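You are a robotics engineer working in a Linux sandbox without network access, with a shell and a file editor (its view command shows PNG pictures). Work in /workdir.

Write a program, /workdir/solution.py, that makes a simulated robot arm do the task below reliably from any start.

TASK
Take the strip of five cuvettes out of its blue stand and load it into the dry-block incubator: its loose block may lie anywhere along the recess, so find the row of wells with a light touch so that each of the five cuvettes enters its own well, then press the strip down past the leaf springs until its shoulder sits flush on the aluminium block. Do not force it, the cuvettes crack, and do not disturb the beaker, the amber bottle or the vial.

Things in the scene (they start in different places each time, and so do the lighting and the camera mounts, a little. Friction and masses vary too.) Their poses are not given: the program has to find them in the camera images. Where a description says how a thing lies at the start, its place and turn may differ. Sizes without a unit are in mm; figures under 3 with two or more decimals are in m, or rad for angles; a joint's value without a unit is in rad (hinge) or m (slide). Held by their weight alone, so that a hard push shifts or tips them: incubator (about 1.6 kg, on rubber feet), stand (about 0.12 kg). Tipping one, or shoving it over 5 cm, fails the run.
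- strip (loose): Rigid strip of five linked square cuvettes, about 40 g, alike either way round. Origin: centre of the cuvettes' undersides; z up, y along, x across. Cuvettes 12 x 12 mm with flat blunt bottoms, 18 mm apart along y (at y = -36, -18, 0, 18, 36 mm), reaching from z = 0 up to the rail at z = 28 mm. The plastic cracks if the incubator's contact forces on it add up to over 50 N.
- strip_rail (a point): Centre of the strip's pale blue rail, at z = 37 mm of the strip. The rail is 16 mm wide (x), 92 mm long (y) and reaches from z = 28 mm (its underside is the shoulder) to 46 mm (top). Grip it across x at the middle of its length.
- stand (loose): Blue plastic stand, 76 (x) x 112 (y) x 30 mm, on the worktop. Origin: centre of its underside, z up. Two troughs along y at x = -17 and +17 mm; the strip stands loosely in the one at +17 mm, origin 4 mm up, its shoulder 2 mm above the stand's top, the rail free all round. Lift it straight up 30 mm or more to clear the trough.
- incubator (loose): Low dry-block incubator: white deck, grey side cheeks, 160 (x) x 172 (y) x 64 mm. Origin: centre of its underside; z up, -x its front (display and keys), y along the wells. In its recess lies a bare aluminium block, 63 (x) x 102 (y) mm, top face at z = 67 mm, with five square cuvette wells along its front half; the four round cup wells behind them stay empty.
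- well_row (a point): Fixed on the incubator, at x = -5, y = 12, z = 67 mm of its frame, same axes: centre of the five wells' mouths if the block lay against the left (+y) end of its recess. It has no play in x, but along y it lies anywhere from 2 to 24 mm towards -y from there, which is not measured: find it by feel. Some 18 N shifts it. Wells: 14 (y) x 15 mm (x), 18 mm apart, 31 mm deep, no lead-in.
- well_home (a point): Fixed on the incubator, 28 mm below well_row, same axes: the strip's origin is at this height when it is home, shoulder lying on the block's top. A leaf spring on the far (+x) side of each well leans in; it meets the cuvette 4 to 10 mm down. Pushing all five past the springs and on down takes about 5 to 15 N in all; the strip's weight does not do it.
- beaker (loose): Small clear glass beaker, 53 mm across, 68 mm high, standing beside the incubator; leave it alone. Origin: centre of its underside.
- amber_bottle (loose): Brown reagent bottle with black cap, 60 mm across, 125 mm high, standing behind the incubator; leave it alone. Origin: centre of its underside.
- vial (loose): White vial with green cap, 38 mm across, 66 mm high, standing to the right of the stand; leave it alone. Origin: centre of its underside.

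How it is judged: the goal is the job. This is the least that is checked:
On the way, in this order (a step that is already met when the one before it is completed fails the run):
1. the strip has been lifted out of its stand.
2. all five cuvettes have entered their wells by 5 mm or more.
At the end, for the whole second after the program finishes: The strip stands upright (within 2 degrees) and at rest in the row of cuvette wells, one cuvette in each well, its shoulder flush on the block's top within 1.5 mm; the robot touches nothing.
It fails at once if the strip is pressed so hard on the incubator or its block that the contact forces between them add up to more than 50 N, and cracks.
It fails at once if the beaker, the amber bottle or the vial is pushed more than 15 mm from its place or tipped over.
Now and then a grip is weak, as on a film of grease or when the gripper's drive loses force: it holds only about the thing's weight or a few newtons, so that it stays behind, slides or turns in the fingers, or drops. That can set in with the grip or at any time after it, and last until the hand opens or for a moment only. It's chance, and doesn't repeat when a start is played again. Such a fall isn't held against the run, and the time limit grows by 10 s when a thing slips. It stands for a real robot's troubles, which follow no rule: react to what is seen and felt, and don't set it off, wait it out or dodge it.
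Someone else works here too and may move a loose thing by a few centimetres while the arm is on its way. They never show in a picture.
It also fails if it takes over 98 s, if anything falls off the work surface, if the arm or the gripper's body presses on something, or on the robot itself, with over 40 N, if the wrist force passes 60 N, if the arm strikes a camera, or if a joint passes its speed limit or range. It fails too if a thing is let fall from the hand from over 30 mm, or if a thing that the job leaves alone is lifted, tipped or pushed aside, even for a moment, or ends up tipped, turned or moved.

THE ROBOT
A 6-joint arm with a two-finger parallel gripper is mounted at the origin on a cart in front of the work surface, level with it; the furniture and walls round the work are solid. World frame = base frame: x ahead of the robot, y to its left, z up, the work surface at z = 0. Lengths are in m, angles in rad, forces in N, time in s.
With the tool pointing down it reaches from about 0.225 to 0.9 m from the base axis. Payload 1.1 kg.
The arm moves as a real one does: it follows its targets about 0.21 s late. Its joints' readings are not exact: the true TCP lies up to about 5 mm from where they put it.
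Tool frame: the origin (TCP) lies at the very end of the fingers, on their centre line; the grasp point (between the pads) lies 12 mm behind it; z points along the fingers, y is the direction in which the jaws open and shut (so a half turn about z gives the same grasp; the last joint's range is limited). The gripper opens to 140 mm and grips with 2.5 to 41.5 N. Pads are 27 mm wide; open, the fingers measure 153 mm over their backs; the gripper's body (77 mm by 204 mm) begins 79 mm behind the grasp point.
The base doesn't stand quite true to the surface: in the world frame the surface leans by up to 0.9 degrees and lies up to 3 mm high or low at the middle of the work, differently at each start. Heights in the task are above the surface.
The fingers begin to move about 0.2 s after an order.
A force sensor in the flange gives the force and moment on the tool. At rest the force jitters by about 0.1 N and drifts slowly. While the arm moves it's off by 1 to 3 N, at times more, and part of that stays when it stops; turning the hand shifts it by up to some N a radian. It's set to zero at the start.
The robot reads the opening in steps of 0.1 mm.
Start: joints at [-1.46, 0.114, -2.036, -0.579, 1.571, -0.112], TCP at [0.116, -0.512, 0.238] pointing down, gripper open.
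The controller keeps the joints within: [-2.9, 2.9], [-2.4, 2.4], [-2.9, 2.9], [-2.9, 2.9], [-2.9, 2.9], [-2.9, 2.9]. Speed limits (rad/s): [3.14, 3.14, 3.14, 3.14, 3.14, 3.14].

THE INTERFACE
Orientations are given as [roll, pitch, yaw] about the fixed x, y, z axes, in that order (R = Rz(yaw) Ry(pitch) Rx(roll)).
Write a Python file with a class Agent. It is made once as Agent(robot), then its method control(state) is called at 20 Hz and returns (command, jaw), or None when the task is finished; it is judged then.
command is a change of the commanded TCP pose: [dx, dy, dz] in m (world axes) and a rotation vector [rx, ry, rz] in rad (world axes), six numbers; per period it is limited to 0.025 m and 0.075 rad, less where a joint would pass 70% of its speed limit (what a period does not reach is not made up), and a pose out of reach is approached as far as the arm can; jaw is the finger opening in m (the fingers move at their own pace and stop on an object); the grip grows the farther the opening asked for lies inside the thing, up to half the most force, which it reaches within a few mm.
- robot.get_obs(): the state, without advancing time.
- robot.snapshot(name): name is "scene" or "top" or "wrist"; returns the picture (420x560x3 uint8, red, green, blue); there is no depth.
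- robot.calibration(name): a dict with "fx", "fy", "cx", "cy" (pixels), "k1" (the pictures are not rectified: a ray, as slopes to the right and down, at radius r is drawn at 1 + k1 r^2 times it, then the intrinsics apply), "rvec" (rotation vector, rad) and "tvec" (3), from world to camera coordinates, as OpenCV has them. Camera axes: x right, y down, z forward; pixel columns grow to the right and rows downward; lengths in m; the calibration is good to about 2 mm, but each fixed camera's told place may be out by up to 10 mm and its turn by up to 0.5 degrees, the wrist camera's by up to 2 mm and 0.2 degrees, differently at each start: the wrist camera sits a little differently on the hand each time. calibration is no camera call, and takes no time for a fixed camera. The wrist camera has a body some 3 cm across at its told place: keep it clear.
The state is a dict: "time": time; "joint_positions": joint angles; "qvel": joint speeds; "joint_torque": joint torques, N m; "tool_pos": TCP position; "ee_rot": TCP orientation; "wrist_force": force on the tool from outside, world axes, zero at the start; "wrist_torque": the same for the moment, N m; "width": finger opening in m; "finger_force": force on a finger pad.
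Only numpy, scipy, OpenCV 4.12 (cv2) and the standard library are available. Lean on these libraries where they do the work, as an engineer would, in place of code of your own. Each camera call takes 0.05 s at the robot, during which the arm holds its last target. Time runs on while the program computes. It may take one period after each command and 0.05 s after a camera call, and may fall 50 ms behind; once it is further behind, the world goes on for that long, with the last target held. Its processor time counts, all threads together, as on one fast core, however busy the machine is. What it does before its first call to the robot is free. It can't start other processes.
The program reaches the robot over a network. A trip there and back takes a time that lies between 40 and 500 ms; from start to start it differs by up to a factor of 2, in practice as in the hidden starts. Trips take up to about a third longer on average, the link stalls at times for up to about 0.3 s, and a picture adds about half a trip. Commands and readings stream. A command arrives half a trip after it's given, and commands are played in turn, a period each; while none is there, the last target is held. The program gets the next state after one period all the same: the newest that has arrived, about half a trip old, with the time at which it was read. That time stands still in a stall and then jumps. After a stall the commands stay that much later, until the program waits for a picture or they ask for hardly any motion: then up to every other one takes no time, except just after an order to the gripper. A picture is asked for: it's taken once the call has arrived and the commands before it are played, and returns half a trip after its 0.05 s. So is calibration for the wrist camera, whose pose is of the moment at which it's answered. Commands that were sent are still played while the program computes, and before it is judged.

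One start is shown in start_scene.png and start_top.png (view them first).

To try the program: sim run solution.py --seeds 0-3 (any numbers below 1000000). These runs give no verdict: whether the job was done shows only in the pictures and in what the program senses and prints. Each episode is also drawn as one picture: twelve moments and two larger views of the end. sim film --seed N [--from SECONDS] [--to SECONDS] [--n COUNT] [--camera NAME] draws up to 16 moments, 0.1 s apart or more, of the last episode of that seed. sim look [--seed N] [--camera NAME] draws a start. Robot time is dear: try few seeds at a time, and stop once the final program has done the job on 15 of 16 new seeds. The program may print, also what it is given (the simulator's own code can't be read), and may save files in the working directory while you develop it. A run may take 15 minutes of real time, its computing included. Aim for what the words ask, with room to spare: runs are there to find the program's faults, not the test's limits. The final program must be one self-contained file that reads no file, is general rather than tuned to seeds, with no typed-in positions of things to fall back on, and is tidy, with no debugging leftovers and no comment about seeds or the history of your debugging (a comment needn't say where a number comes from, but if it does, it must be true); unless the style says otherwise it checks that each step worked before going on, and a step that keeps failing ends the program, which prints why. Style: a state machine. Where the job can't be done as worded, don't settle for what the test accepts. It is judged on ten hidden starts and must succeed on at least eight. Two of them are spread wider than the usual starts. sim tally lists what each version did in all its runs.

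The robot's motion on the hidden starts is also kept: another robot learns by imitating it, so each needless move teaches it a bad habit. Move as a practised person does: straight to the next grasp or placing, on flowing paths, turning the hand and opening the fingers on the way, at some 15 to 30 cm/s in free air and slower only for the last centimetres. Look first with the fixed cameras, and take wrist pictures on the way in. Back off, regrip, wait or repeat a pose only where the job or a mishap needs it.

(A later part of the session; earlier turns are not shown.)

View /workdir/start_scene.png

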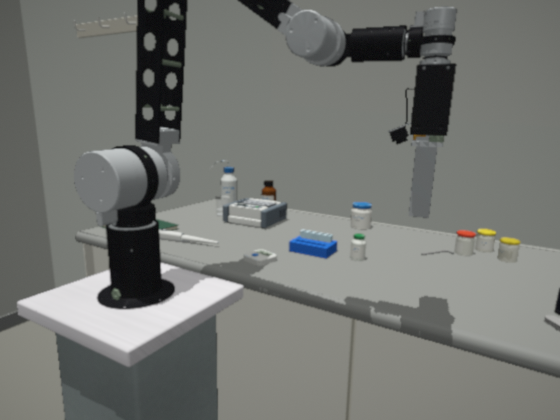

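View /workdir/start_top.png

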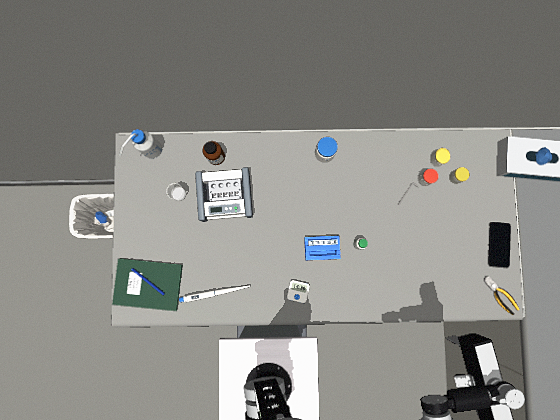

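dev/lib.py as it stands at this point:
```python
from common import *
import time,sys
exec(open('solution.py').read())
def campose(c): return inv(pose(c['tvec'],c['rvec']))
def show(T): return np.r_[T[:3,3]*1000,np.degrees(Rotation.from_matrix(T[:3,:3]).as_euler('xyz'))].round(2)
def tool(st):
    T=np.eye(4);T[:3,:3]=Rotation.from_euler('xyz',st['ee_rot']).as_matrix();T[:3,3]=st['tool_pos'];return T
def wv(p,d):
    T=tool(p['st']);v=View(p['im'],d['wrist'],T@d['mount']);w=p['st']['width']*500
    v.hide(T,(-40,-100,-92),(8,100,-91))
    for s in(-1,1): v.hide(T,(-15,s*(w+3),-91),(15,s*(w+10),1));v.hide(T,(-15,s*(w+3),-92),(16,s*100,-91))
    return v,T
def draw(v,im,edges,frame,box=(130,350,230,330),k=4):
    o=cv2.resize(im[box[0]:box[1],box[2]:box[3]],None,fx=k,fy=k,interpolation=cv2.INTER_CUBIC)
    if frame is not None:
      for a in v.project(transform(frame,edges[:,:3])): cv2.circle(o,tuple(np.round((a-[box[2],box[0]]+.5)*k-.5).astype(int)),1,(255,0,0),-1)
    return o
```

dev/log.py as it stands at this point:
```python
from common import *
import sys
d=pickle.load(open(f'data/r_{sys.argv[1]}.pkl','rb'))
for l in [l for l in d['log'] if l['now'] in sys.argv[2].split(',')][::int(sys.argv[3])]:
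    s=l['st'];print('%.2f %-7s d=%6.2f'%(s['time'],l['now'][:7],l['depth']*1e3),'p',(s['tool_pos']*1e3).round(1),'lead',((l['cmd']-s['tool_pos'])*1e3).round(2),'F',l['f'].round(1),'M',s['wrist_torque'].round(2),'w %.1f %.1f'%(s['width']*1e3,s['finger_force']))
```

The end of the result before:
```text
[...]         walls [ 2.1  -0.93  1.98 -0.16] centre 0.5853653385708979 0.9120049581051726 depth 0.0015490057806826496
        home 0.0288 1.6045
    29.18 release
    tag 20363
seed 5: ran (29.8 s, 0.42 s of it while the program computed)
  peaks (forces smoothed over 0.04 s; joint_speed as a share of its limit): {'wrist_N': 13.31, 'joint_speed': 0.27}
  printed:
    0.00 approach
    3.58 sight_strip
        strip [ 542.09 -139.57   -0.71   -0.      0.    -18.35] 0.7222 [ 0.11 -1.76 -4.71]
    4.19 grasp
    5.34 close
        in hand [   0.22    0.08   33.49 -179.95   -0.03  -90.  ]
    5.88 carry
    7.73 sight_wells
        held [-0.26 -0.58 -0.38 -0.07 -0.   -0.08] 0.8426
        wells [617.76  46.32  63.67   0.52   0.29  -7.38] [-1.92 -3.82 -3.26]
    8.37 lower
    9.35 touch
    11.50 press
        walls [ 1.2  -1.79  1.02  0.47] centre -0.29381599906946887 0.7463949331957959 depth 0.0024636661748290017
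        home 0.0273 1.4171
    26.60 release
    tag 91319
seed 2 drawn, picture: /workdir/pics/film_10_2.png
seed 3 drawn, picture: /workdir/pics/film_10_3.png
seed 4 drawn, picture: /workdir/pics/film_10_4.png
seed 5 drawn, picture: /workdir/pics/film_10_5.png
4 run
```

```bash
cd /workdir; cat > dev/t3.py <<'E'
from lib import *
o=[];o2=[]
for tag in ['72035','20363','91319','39234','93915']:
    d=pickle.load(open(f'data/r_{tag}.pkl','rb'))
    p=d['pics'][1];v,T=wv(p,d)
    r=find_stand(v,p['strip']@pose(-STRIP_IN_STAND),(.07,.07),.002,np.arange(-24,25,3)*DEG)
    r=fit_rail(v,v.rgb,r,(3,3,4,.01,.01,2),(6,3,1.5))[0]
    o.append(draw(v,p['im'],rail_outline(v,r),r,(110,310,240,320)))
    p=d['pics'][2];v,T=wv(p,d)
    r=fit_rail(v,v.tealness(),T@p['in_hand'],(2,.5,.5,.15,.05,.3),(5,3,1.5))[0]
    o2.append(draw(v,p['im'],rail_outline(v,r),r,(150,350,240,320)))
cv2.imwrite('pics/t.png',np.vstack([np.hstack(o),np.hstack(o2)])[...,::-1])
E
python3 dev/t3.py;  python3 dev/log.py 93915 close,carry,lost 1 | head -40;python3 dev/log.py 20363 press,release 2 | tail -45
```

View /workdir/pics/t.png

```text
5.43 close   d=  0.00 p [ 599.  -189.2   42.5] lead [ 0.23 -0.19 -8.61] F [ 0.2 -0.2 -0.2] M [-0.01 -0.02  0.02] w 40.0 0.0
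5.49 close   d=  0.00 p [ 599.1 -189.1   39.5] lead [ 0.22 -0.22 -5.64] F [ 0.3 -0.6 -0.8] M [-0.01  0.    0.01] w 40.0 0.0
5.54 close   d=  0.00 p [ 599.1 -189.1   37.7] lead [ 0.18 -0.22 -3.81] F [ 0.5 -0.3 -1.1] M [-0.01  0.   -0.  ] w 40.0 0.0
5.60 close   d=  0.00 p [ 599.2 -189.1   36.3] lead [ 0.09 -0.21 -2.4 ] F [ 0.3 -0.3 -0.5] M [-0.01 -0.02  0.01] w 40.0 0.0
5.64 close   d=  0.00 p [ 599.2 -189.2   35.7] lead [ 0.02 -0.19 -1.79] F [ 0.4 -0.5 -0.6] M [-0.01  0.01 -0.02] w 40.0 0.0
5.69 close   d=  0.00 p [ 599.3 -189.2   35.2] lead [-0.07 -0.16 -1.34] F [ 0.2 -0.3 -0.3] M [-0.01  0.01  0.  ] w 40.0 0.0
5.75 close   d=  0.00 p [ 599.4 -189.2   34.9] lead [-0.17 -0.15 -1.06] F [ 0.5 -0.2  0. ] M [-0.01 -0.   -0.  ] w 40.0 0.0
5.80 close   d=  0.00 p [ 599.5 -189.2   34.8] lead [-0.21 -0.14 -0.93] F [ 0.6 -0.4 -0.2] M [-0.01 -0.02  0.01] w 40.0 0.0
5.85 close   d=  0.00 p [ 599.5 -189.2   34.7] lead [-0.22 -0.14 -0.8 ] F [ 0.5 -0.2 -0.3] M [-0.02  0.01  0.  ] w 40.0 0.0
5.88 close   d=  0.00 p [ 599.5 -189.2   34.6] lead [-0.21 -0.15 -0.73] F [ 0.4 -0.  -0.3] M [-0.   -0.03  0.01] w 38.4 0.0
5.95 close   d=  0.00 p [ 599.5 -189.2   34.5] lead [-0.18 -0.17 -0.6 ] F [ 0.5 -0.3 -0.3] M [-0.01 -0.   -0.  ] w 28.1 0.0
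6.00 close   d=  0.00 p [ 599.4 -189.2   34.4] lead [-0.15 -0.18 -0.5 ] F [ 0.1 -0.3 -0.3] M [ 0.    0.   -0.01] w 18.1 0.0
6.04 carry   d= 66.13 p [ 599.4 -189.2   34.4] lead [-0.17 -0.18 -0.45] F [-0.  -0.   0.5] M [ 0.05  0.05 -0.  ] w 15.8 20.7
6.10 carry   d= 66.14 p [ 599.5 -189.2   34.4] lead [-0.18 -0.16 -0.05] F [ 0.1 -0.   0.5] M [0.04 0.06 0.  ] w 15.8 20.7
6.15 carry   d= 66.15 p [ 599.4 -189.2   34.3] lead [-0.17 -0.15  1.01] F [0.  0.2 0.7] M [0.05 0.08 0.  ] w 15.8 20.7
6.19 carry   d= 66.15 p [ 599.5 -189.2   34.3] lead [-0.19 -0.14  3.02] F [0.2 0.2 1.2] M [0.05 0.09 0.02] w 15.8 20.7
6.24 carry   d= 66.17 p [ 599.5 -189.2   34.3] lead [-0.19 -0.11  6.27] F [ 0.2 -0.2  0.7] M [ 0.    0.02 -0.01] w 16.0 6.6
6.30 carry   d= 66.28 p [ 599.4 -189.2   34.2] lead [-0.16 -0.11 10.98] F [ 0.5 -0.3  0.2] M [-0.   -0.03  0.01] w 16.0 1.5
6.34 carry   d= 66.36 p [ 599.4 -189.2   34.1] lead [-0.12 -0.08 17.17] F [ 0.5 -0.1 -0.1] M [-0.01 -0.04  0.01] w 16.0 1.2
6.39 carry   d= 66.40 p [ 599.4 -189.2   34.1] lead [-0.12 -0.05 24.86] F [ 0.6 -0.1 -0.1] M [-0.   -0.05  0.01] w 16.0 1.2
6.44 carry   d= 66.39 p [ 599.4 -189.2   34.1] lead [-0.12  0.04 34.  ] F [ 0.6  0.1 -0.1] M [ 0.01 -0.03 -0.01] w 16.0 1.2
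6.50 carry   d= 66.38 p [ 599.4 -189.2   34.1] lead [-0.11  0.21 44.53] F [ 0.6  0.1 -0.4] M [ 0.01 -0.03 -0.01] w 16.0 1.2
6.54 carry   d= 66.13 p [ 599.2 -189.1   34.4] lead [ 0.06  0.58 56.01] F [ 0.4  0.  -0.4] M [-0.01 -0.03 -0.  ] w 16.0 1.2
6.59 carry   d= 65.12 p [ 598.8 -188.9   35.4] lead [ 0.35  1.53 67.66] F [ 0.6  0.1 -0.3] M [ 0.   -0.03  0.02] w 16.0 1.2
6.64 carry   d= 62.99 p [ 598.5 -188.8   37.5] lead [ 0.45  4.24 78.57] F [ 0.2  0.4 -0.9] M [-0.   -0.03 -0.01] w 16.0 1.2
6.69 carry   d= 59.68 p [ 598.2 -188.7   40.8] lead [ 0.32 10.62 87.23] F [-0.2  0.4 -1.4] M [ 0.01 -0.01 -0.  ] w 16.0 1.2
6.75 lost    d= 54.22 p [ 597.8 -188.5   46.3] lead [ 0.69 10.45 81.83] F [ 0.6  0.3 -1. ] M [ 0.   -0.01  0.  ] w 13.2 0.0
6.78 lost    d= 50.10 p [ 597.9 -188.5   50.4] lead [ 0.63 10.23 78.25] F [ 0.4 -0.  -2. ] M [ 0.02  0.01 -0.01] w 8.6 0.0
6.85 lost    d= 39.87 p [ 598.3 -188.5   60.6] lead [ 0.18  9.76 69.5 ] F [-0.3 -0.3 -2. ] M [-0.01  0.   -0.  ] w 5.2 0.0
6.90 lost    d= 30.77 p [ 598.5 -188.4   69.7] lead [-0.15  8.71 63.25] F [ 0.1 -0.3 -1.9] M [-0.01  0.01  0.  ] w 4.5 0.0
6.95 lost    d= 20.60 p [ 598.7 -187.9   79.9] lead [-0.42  6.79 57.62] F [-0.1 -0.3 -1.8] M [-0.01  0.    0.  ] w 4.2 0.0
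6.99 lost    d= 11.40 p [ 598.8 -187.1   89.1] lead [-0.66  3.82 54.92] F [ 1.1 -1.  -1.9] M [-0.04 -0.   -0.01] w 4.0 0.0
7.05 lost    d= -1.92 p [ 599.2 -184.9  102.4] lead [-1.16 -0.52 48.11] F [ 0.7 -0.3 -0.2] M [-0.01  0.    0.  ] w 4.0 0.0
7.08 lost    d= -8.80 p [ 599.5 -183.5  109.3] lead [-1.63 -3.35 45.77] F [ 0.7 -0.4  0.2] M [ 0.01  0.01 -0.  ] w 4.0 0.0
7.13 lost    d=-16.87 p [ 599.9 -181.8  117.4] lead [-2.03 -5.98 40.54] F [ 1.   0.  -1.3] M [ 0.03  0.01 -0.  ] w 4.0 0.0
7.19 lost    d=-22.75 p [ 599.6 -180.4  123.2] lead [-1.82 -7.9  36.15] F [ 0.2 -0.3 -0.3] M [ 0.04 -0.02 -0.02] w 6.5 0.0
7.25 lost    d=-26.24 p [ 598.9 -179.7  126.7] lead [-1.08 -8.8  33.21] F [ 0.4 -0.4 -0.8] M [0.03 0.   0.  ] w 15.8 0.0
7.28 lost    d=-27.99 p [ 598.4 -179.6  128.5] lead [-0.63 -8.95 31.52] F [ 0.1 -1.  -1.2] M [-0.01  0.03  0.01] w 22.5 0.0
7.32 lost    d=-30.01 p [ 598.1 -179.4  130.5] lead [-0.34 -9.07 29.5 ] F [-0.5 -0.1 -1.5] M [0.03 0.01 0.  ] w 29.4 0.0
7.32 lost    d=-30.01 p [ 598.1 -179.4  130.5] lead [-0.34 -9.07 29.5 ] F [-0.5 -0.1 -1.5] M [0.03 0.01 0.  ] w 29.4 0.0
26.27 press   d= 17.86 p [585.8 185.3  81.1] lead [ 0.44 -0.64 -3.84] F [-3.6  1.4  1.3] M [0.34 1.02 0.04] w 16.0 20.7
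26.38 press   d= 18.44 p [585.9 185.3  80.5] lead [ 0.41 -0.63 -4.  ] F [-4.5  1.4  1. ] M [0.35 1.12 0.04] w 16.0 20.7
26.47 press   d= 19.10 p [585.9 185.2  79.9] lead [ 0.38 -0.6  -4.  ] F [-4.7  1.6  1.2] M [0.37 1.18 0.04] w 16.0 20.7
26.56 press   d= 19.79 p [585.9 185.2  79.2] lead [ 0.35 -0.58 -4.  ] F [-4.6  1.2  1.2] M [0.37 1.19 0.02] w 16.0 20.7
26.68 press   d= 20.72 p [585.8 185.2  78.3] lead [ 0.36 -0.57 -3.87] F [-4.6  1.6  1.3] M [0.39 1.21 0.05] w 16.0 20.7
26.77 press   d= 21.49 p [585.8 185.2  77.5] lead [ 0.35 -0.55 -3.9 ] F [-4.8  1.6  1.5] M [0.37 1.18 0.04] w 16.0 20.7
26.88 press   d= 22.20 p [585.8 185.2  76.8] lead [ 0.33 -0.53 -3.99] F [-5.   2.1  1.7] M [0.37 1.19 0.02] w 16.0 20.7
26.98 press   d= 22.91 p [585.8 185.2  76.1] lead [ 0.33 -0.52 -3.28] F [-4.9  1.7  1.5] M [0.39 1.19 0.05] w 16.0 20.7
27.07 press   d= 23.63 p [585.8 185.2  75.3] lead [ 0.31 -0.52 -2.56] F [-5.1  2.   1.7] M [0.38 1.18 0.04] w 16.0 20.7
27.18 press   d= 24.46 p [585.8 185.2  74.5] lead [ 0.3  -0.5  -1.88] F [-4.4  1.9  1.9] M [0.38 1.17 0.03] w 16.0 20.7
27.27 press   d= 25.13 p [585.7 185.2  73.8] lead [ 0.31 -0.48 -1.51] F [-4.3  1.5  2.1] M [0.38 1.17 0.04] w 16.0 20.7
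27.38 press   d= 25.55 p [585.7 185.2  73.4] lead [ 0.29 -0.46 -1.39] F [-4.3  1.8  2.1] M [0.36 1.14 0.03] w 16.0 20.7
27.47 press   d= 25.67 p [585.7 185.2  73.3] lead [ 0.27 -0.46 -1.57] F [-4.3  1.5  2.1] M [0.37 1.15 0.03] w 16.0 20.7
27.57 press   d= 25.81 p [585.7 185.2  73.2] lead [ 0.26 -0.44 -1.73] F [-4.3  1.6  2.2] M [0.38 1.15 0.01] w 16.0 20.7
27.68 press   d= 26.02 p [585.7 185.2  73. ] lead [ 0.24 -0.42 -1.82] F [-4.4  1.7  2.1] M [0.38 1.14 0.02] w 16.0 20.7
27.77 press   d= 26.28 p [585.7 185.2  72.7] lead [ 0.23 -0.42 -1.86] F [-4.4  1.4  1.8] M [0.37 1.12 0.02] w 16.0 20.7
27.88 press   d= 26.56 p [585.7 185.2  72.4] lead [ 0.21 -0.41 -1.88] F [-4.3  1.4  2. ] M [0.37 1.14 0.03] w 16.0 20.7
27.96 press   d= 26.80 p [585.7 185.2  72.2] lead [ 0.19 -0.41 -1.94] F [-4.5  1.4  2.1] M [0.37 1.13 0.03] w 16.0 20.7
28.07 press   d= 27.13 p [585.7 185.2  71.8] lead [ 0.18 -0.39 -1.91] F [-4.6  1.2  1.7] M [0.36 1.12 0.04] w 16.0 20.7
28.18 press   d= 27.44 p [585.7 185.2  71.5] lead [ 0.16 -0.37 -1.91] F [-4.8  1.3  1.7] M [0.37 1.13 0.04] w 16.0 20.7
28.27 press   d= 27.72 p [585.7 185.2  71.3] lead [ 0.14 -0.35 -1.93] F [-4.4  1.1  1.6] M [0.36 1.11 0.04] w 16.0 20.7
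28.37 press   d= 27.98 p [585.6 185.2  71. ] lead [ 0.13 -0.34 -1.96] F [-4.3  0.9  1.6] M [0.35 1.11 0.02] w 16.0 20.7
28.48 press   d= 28.25 p [585.7 185.2  70.7] lead [ 0.08 -0.34 -1.99] F [-4.6  1.1  2.4] M [0.33 1.18 0.04] w 16.0 20.7
28.56 press   d= 28.37 p [585.7 185.2  70.6] lead [-0.01 -0.36 -2.17] F [-5.1  1.1  3.3] M [0.34 1.31 0.01] w 16.0 20.7
28.68 press   d= 28.50 p [585.8 185.2  70.5] lead [-0.11 -0.37 -2.34] F [-5.7  1.1  4.3] M [ 0.28  1.45 -0.01] w 16.0 20.7
28.77 press   d= 28.59 p [585.9 185.2  70.4] lead [-0.23 -0.39 -2.51] F [-6.3  1.2  5.1] M [ 0.26  1.55 -0.  ] w 16.0 20.7
28.88 press   d= 28.66 p [586.  185.3  70.3] lead [-0.4  -0.4  -2.54] F [-6.7  1.   6.1] M [ 0.21  1.63 -0.02] w 16.0 20.7
28.98 press   d= 28.71 p [586.2 185.3  70.3] lead [-0.61 -0.39 -2.57] F [-7.3  0.9  6.6] M [ 0.16  1.66 -0.02] w 16.0 20.8
29.07 press   d= 28.76 p [586.4 185.2  70.2] lead [-0.8  -0.38 -2.6 ] F [-7.3  1.1  7.8] M [ 0.11  1.77 -0.04] w 16.0 20.8
29.18 release d= 28.80 p [586.5 185.2  70.2] lead [-0.95 -0.37  0.  ] F [-7.9  1.2  8.7] M [ 0.08  1.9  -0.02] w 16.0 20.8
29.27 release d= 28.81 p [586.6 185.2  70.2] lead [-1.06 -0.36  0.01] F [-8.   0.9  8.6] M [ 0.02  1.9  -0.03] w 16.0 20.8
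29.36 release d= 28.81 p [586.6 185.2  70.2] lead [-1.11 -0.35  0.01] F [-8.   1.1  9.1] M [ 0.03  1.93 -0.02] w 16.0 20.8
29.48 release d= 28.81 p [586.7 185.2  70.2] lead [-1.11 -0.35  0.26] F [-8.1  0.9  9.1] M [ 0.    1.94 -0.01] w 16.0 20.8
29.57 release d= 28.76 p [586.6 185.2  70.2] lead [-1.03 -0.32  1.95] F [-6.   1.1  5.6] M [0.11 1.47 0.01] w 16.0 20.7
29.68 release d= 28.61 p [586.8 184.8  70.4] lead [-1.07  0.13  6.27] F [ 0.7 -0.2  0.3] M [ 0.04 -0.01 -0.01] w 24.8 0.0
29.77 release d= 28.71 p [586.3 184.7  70.3] lead [-0.42  0.27 14.19] F [ 0.1 -0.3 -0.3] M [ 0.06  0.02 -0.  ] w 37.9 0.0
29.87 release d= 28.37 p [586.  184.8  70.6] lead [ 0.13  0.27 25.07] F [ 0.4 -0.   0. ] M [0.06 0.01 0.01] w 39.7 0.0
29.98 release d= 27.19 p [585.6 184.8  71.8] lead [ 0.8   0.32 33.45] F [ 0.8 -0.2 -0.2] M [ 0.03  0.01 -0.02] w 40.0 0.0
30.07 release d= 24.54 p [585.4 184.8  74.4] lead [ 1.16  0.39 36.9 ] F [ 0.3  0.2 -0.4] M [ 0.06  0.01 -0.01] w 40.0 0.0
30.18 release d= 18.19 p [585.6 184.9  80.8] lead [ 0.98  0.35 33.53] F [ 0.5 -0.  -0.5] M [ 0.07  0.01 -0.  ] w 40.0 0.0
30.27 release d=  9.24 p [586.2 185.   89.7] lead [ 0.5   0.27 25.4 ] F [ 0.4  0.6 -0.5] M [ 0.04 -0.   -0.02] w 40.0 0.0
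30.37 release d=  0.19 p [586.7 185.3  98.8] lead [-0.1  -0.06 16.38] F [ 0.8  1.  -1.2] M [ 0.06  0.   -0.01] w 40.0 0.0
30.48 release d= -8.83 p [587.1 185.6 107.8] lead [-0.43 -0.33  7.36] F [ 0.6  0.8 -0.2] M [ 0.06  0.02 -0.  ] w 40.0 0.0
30.57 release d=-13.02 p [587.  185.6 112. ] lead [-0.35 -0.4   3.16] F [0.5 0.4 0.3] M [ 0.07  0.02 -0.01] w 40.0 0.0
30.68 release d=-16.59 p [586.8 185.6 114.2] lead [-0.23 -0.04  0.99] F [ 0.5  0.2 -0.8] M [ 0.08  0.01 -0.  ] w 40.0 0.0
```

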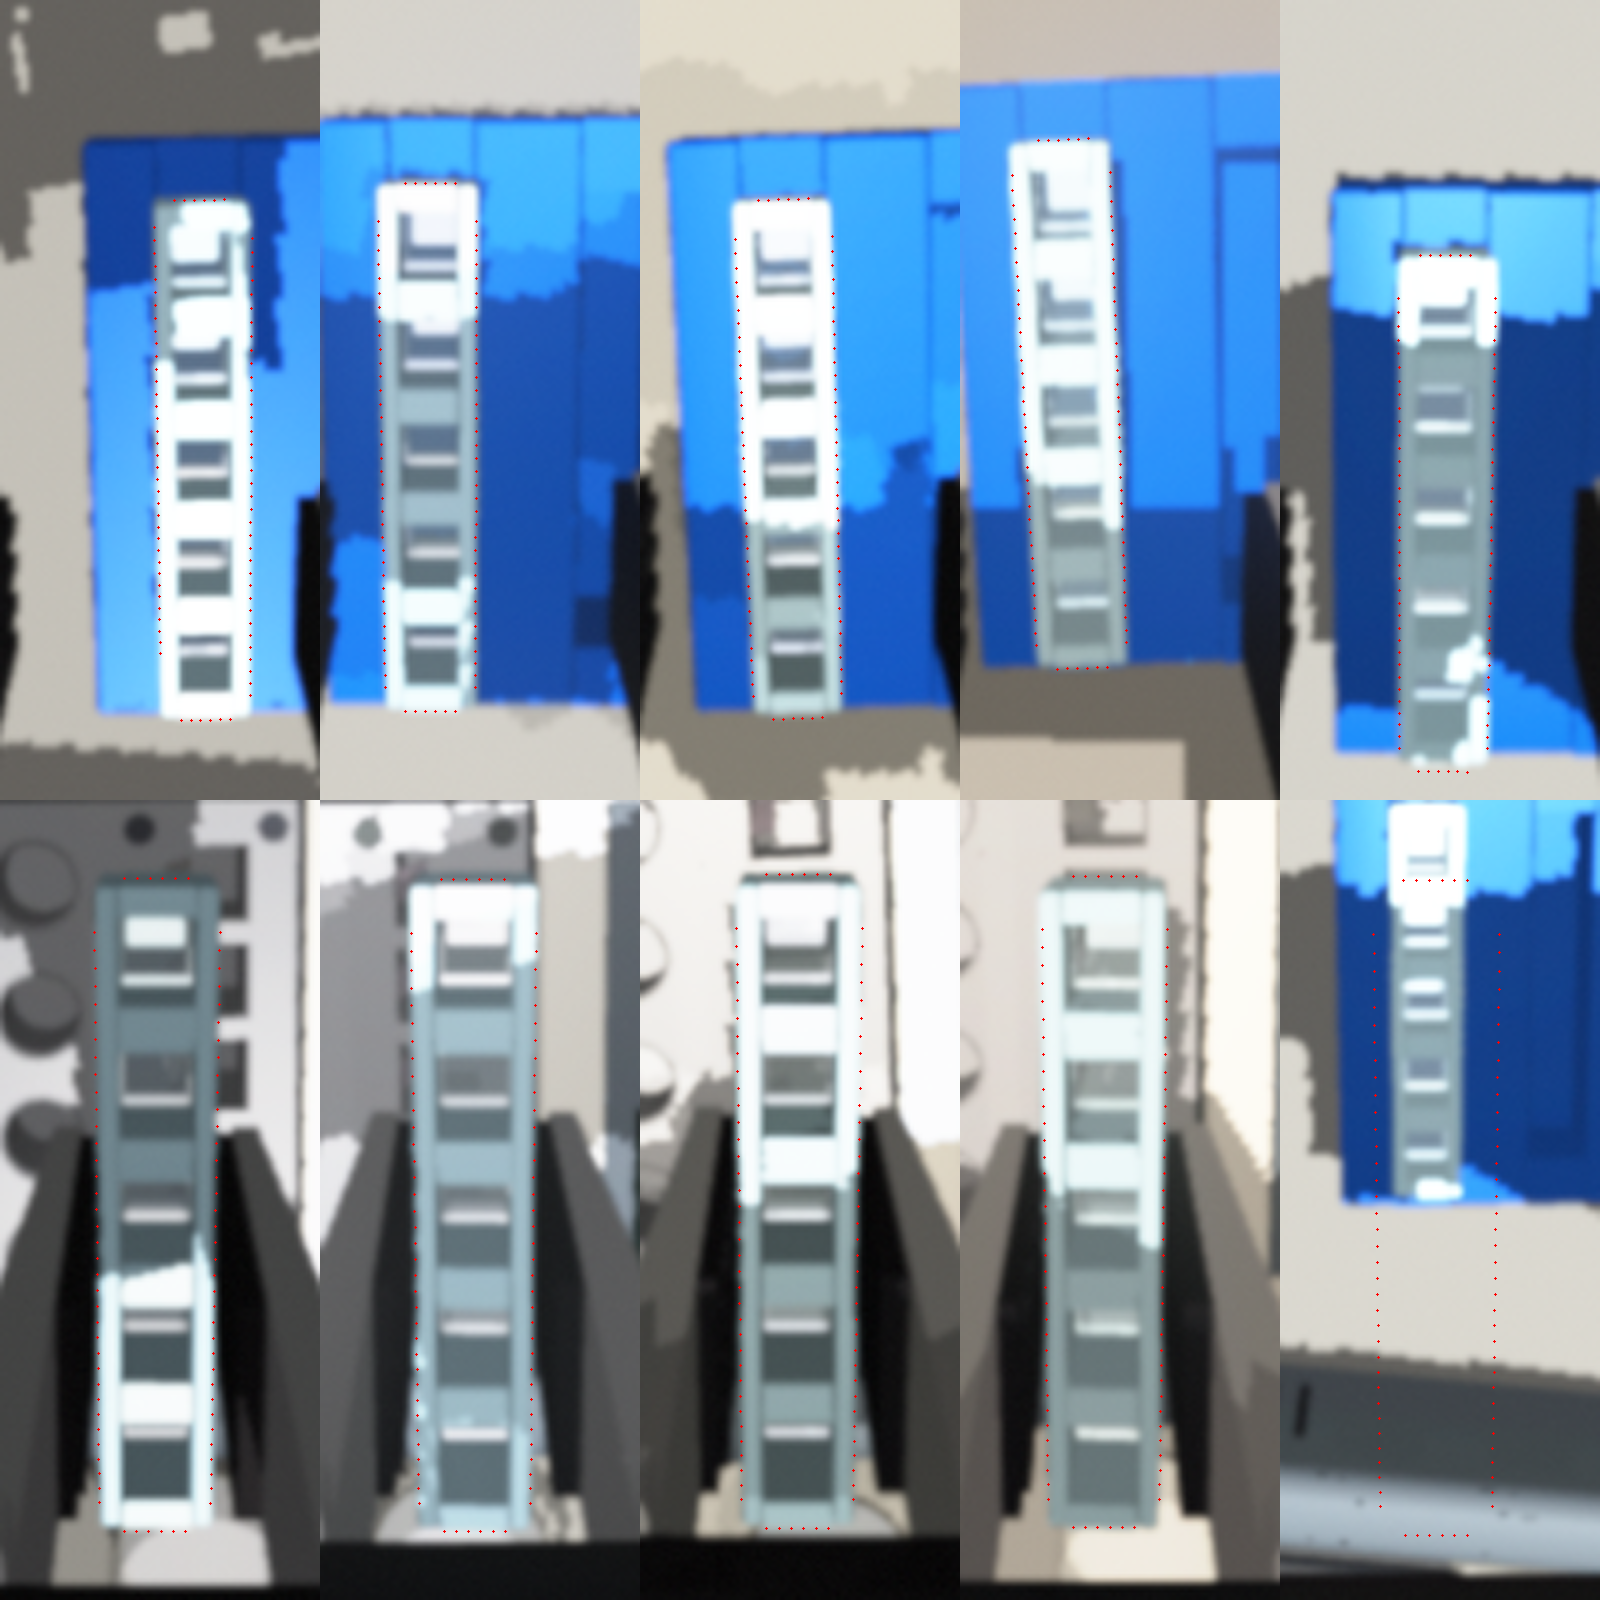

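```bash
cd /workdir; cat > dev/ba2.py <<'E'
from lib import *
items=[]
for tag in ['72035','20363','91319','39234','93915']:
    d=pickle.load(open(f'data/r_{tag}.pkl','rb'))
    p=d['pics'][1];v,T=wv(p,d)
    r=find_stand(v,p['strip']@pose(-STRIP_IN_STAND),(.07,.07),.002,np.arange(-24,25,3)*DEG)
    items.append([v,p,fit_rail(v,v.rgb,r,(3,3,4,.01,.01,2),(6,3,1.5))[0]])
    if tag=='93915':continue
    p=d['pics'][2];v,T=wv(p,d)
    items.append([v,p,fit_rail(v,v.tealness(),T@p['in_hand'],(2,.5,.5,.15,.05,.3),(5,3,1.5))[0]])
def model(q):
    hx,hy,ry,rz,rt=q;o=[]
    for y in range(-36,37,18):
        o+=[rectangle(-hx,hx,y-hy,y+hy,46,-1),line((-5,y+ry-rt,rz),(5,y+ry-rt,rz),(0,1,0)),line((-5,y+ry+rt,rz),(5,y+ry+rt,rz),(0,-1,0))]
    o+=[line((s*8.1,-46,46),(s*8.1,46,46),(-s,0,0),6) for s in(-1,1)]
    return np.vstack(o)
q=np.array([5.5,5.5,5,39,.7]);X=np.zeros((len(items),5))
def fr(r,x): return r@pose(UP*.046)@pose(x[:3]*MM,(x[3]*DEG,0,x[4]*DEG))@pose(-UP*.046)
# initial rim height by scan
for z in range(32,46): print(z,round(sum(v.support(v.rgb[...,0].copy(),model([5.5,5.5,5.5,z,.7]),r).sum() for v,p,r in items)),end='; ')
q[2]=5.5;q[3]=max(np.arange(32,46,.5),key=lambda z:sum(v.support(v.rgb[...,0].copy(),model([5.5,5.5,5.5,z,.7]),r).sum() for v,p,r in items))
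for rad in [2,1.5,1.5,1]:
    ms=[]
    for (v,p,r),x in zip(items,X):
        px,n,seen=v.edge_pixels(model(q),fr(r,x));off=np.arange(-rad,rad+.01,.05);s=v.profiles(cv2.GaussianBlur(v.rgb[...,0],(0,0),.3),px,n,off);k=s.argmax(1)
        ms.append((px+off[k,None]*n,n,seen&(s.max(1)>4)&(k>0)&(k<len(off)-1)))
    def f(z):
        M=model(z[:5]);XX=z[5:].reshape(-1,5)
        return np.concatenate([((v.project(transform(fr(r,x),M[:,:3]))-m[0])*m[1]).sum(1)[m[2]] for (v,p,r),x,m in zip(items,XX,ms)]+[XX[:,3]*1.])
    s=least_squares(f,np.r_[q,X.ravel()],loss='cauchy',f_scale=.25,max_nfev=15);q=s.x[:5];X=s.x[5:].reshape(-1,5);print(q,np.median(abs(s.fun)))
print(X)
o=[draw(v,p['im'],model(q),fr(r,x),(125,345,245,315),5) for (v,p,r),x in zip(items,X)]
cv2.imwrite('pics/t.png',np.hstack(o[:6])[...,::-1])
E
python3 dev/ba2.py
```

View /workdir/pics/t.png

```text
32 808; 33 791; 34 784; 35 783; 36 785; 37 790; 38 798; 39 813; 40 832; 41 851; 42 878; 43 906; 44 930; 45 953; [ 5.1051  5.5143  2.0507 45.9462 -3.448 ] 0.20266542604964513
[ 5.1431  5.7614  2.3446 46.0405 -3.409 ] 0.20418858074183838
[ 5.1755  5.789   2.6535 46.0289 -3.125 ] 0.21497045344132937
[ 5.1758  5.8047  2.7047 46.0343 -3.0933] 0.195205537063644
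[[-0.0038  0.0713 -6.2738  4.6805 -0.0472]
 [-0.2705 -0.3318 -2.7099  2.199  -0.2461]
 [ 0.0221 -0.6996 -2.0303  1.5006  0.0304]
 [ 0.0985 -0.9012 -0.7954  2.2104  0.1613]
 [ 0.092  -0.639  -4.0143  4.3594  0.0958]
 [ 0.0046 -0.6697 -1.1726  2.2585 -0.02  ]
 [ 0.2274  0.1532 -3.4884  3.221   0.177 ]
 [ 0.2166  0.635  -2.4716  2.7133  0.1876]
 [-0.0352 -0.5591 -4.9571  3.6121 -0.102 ]]
```

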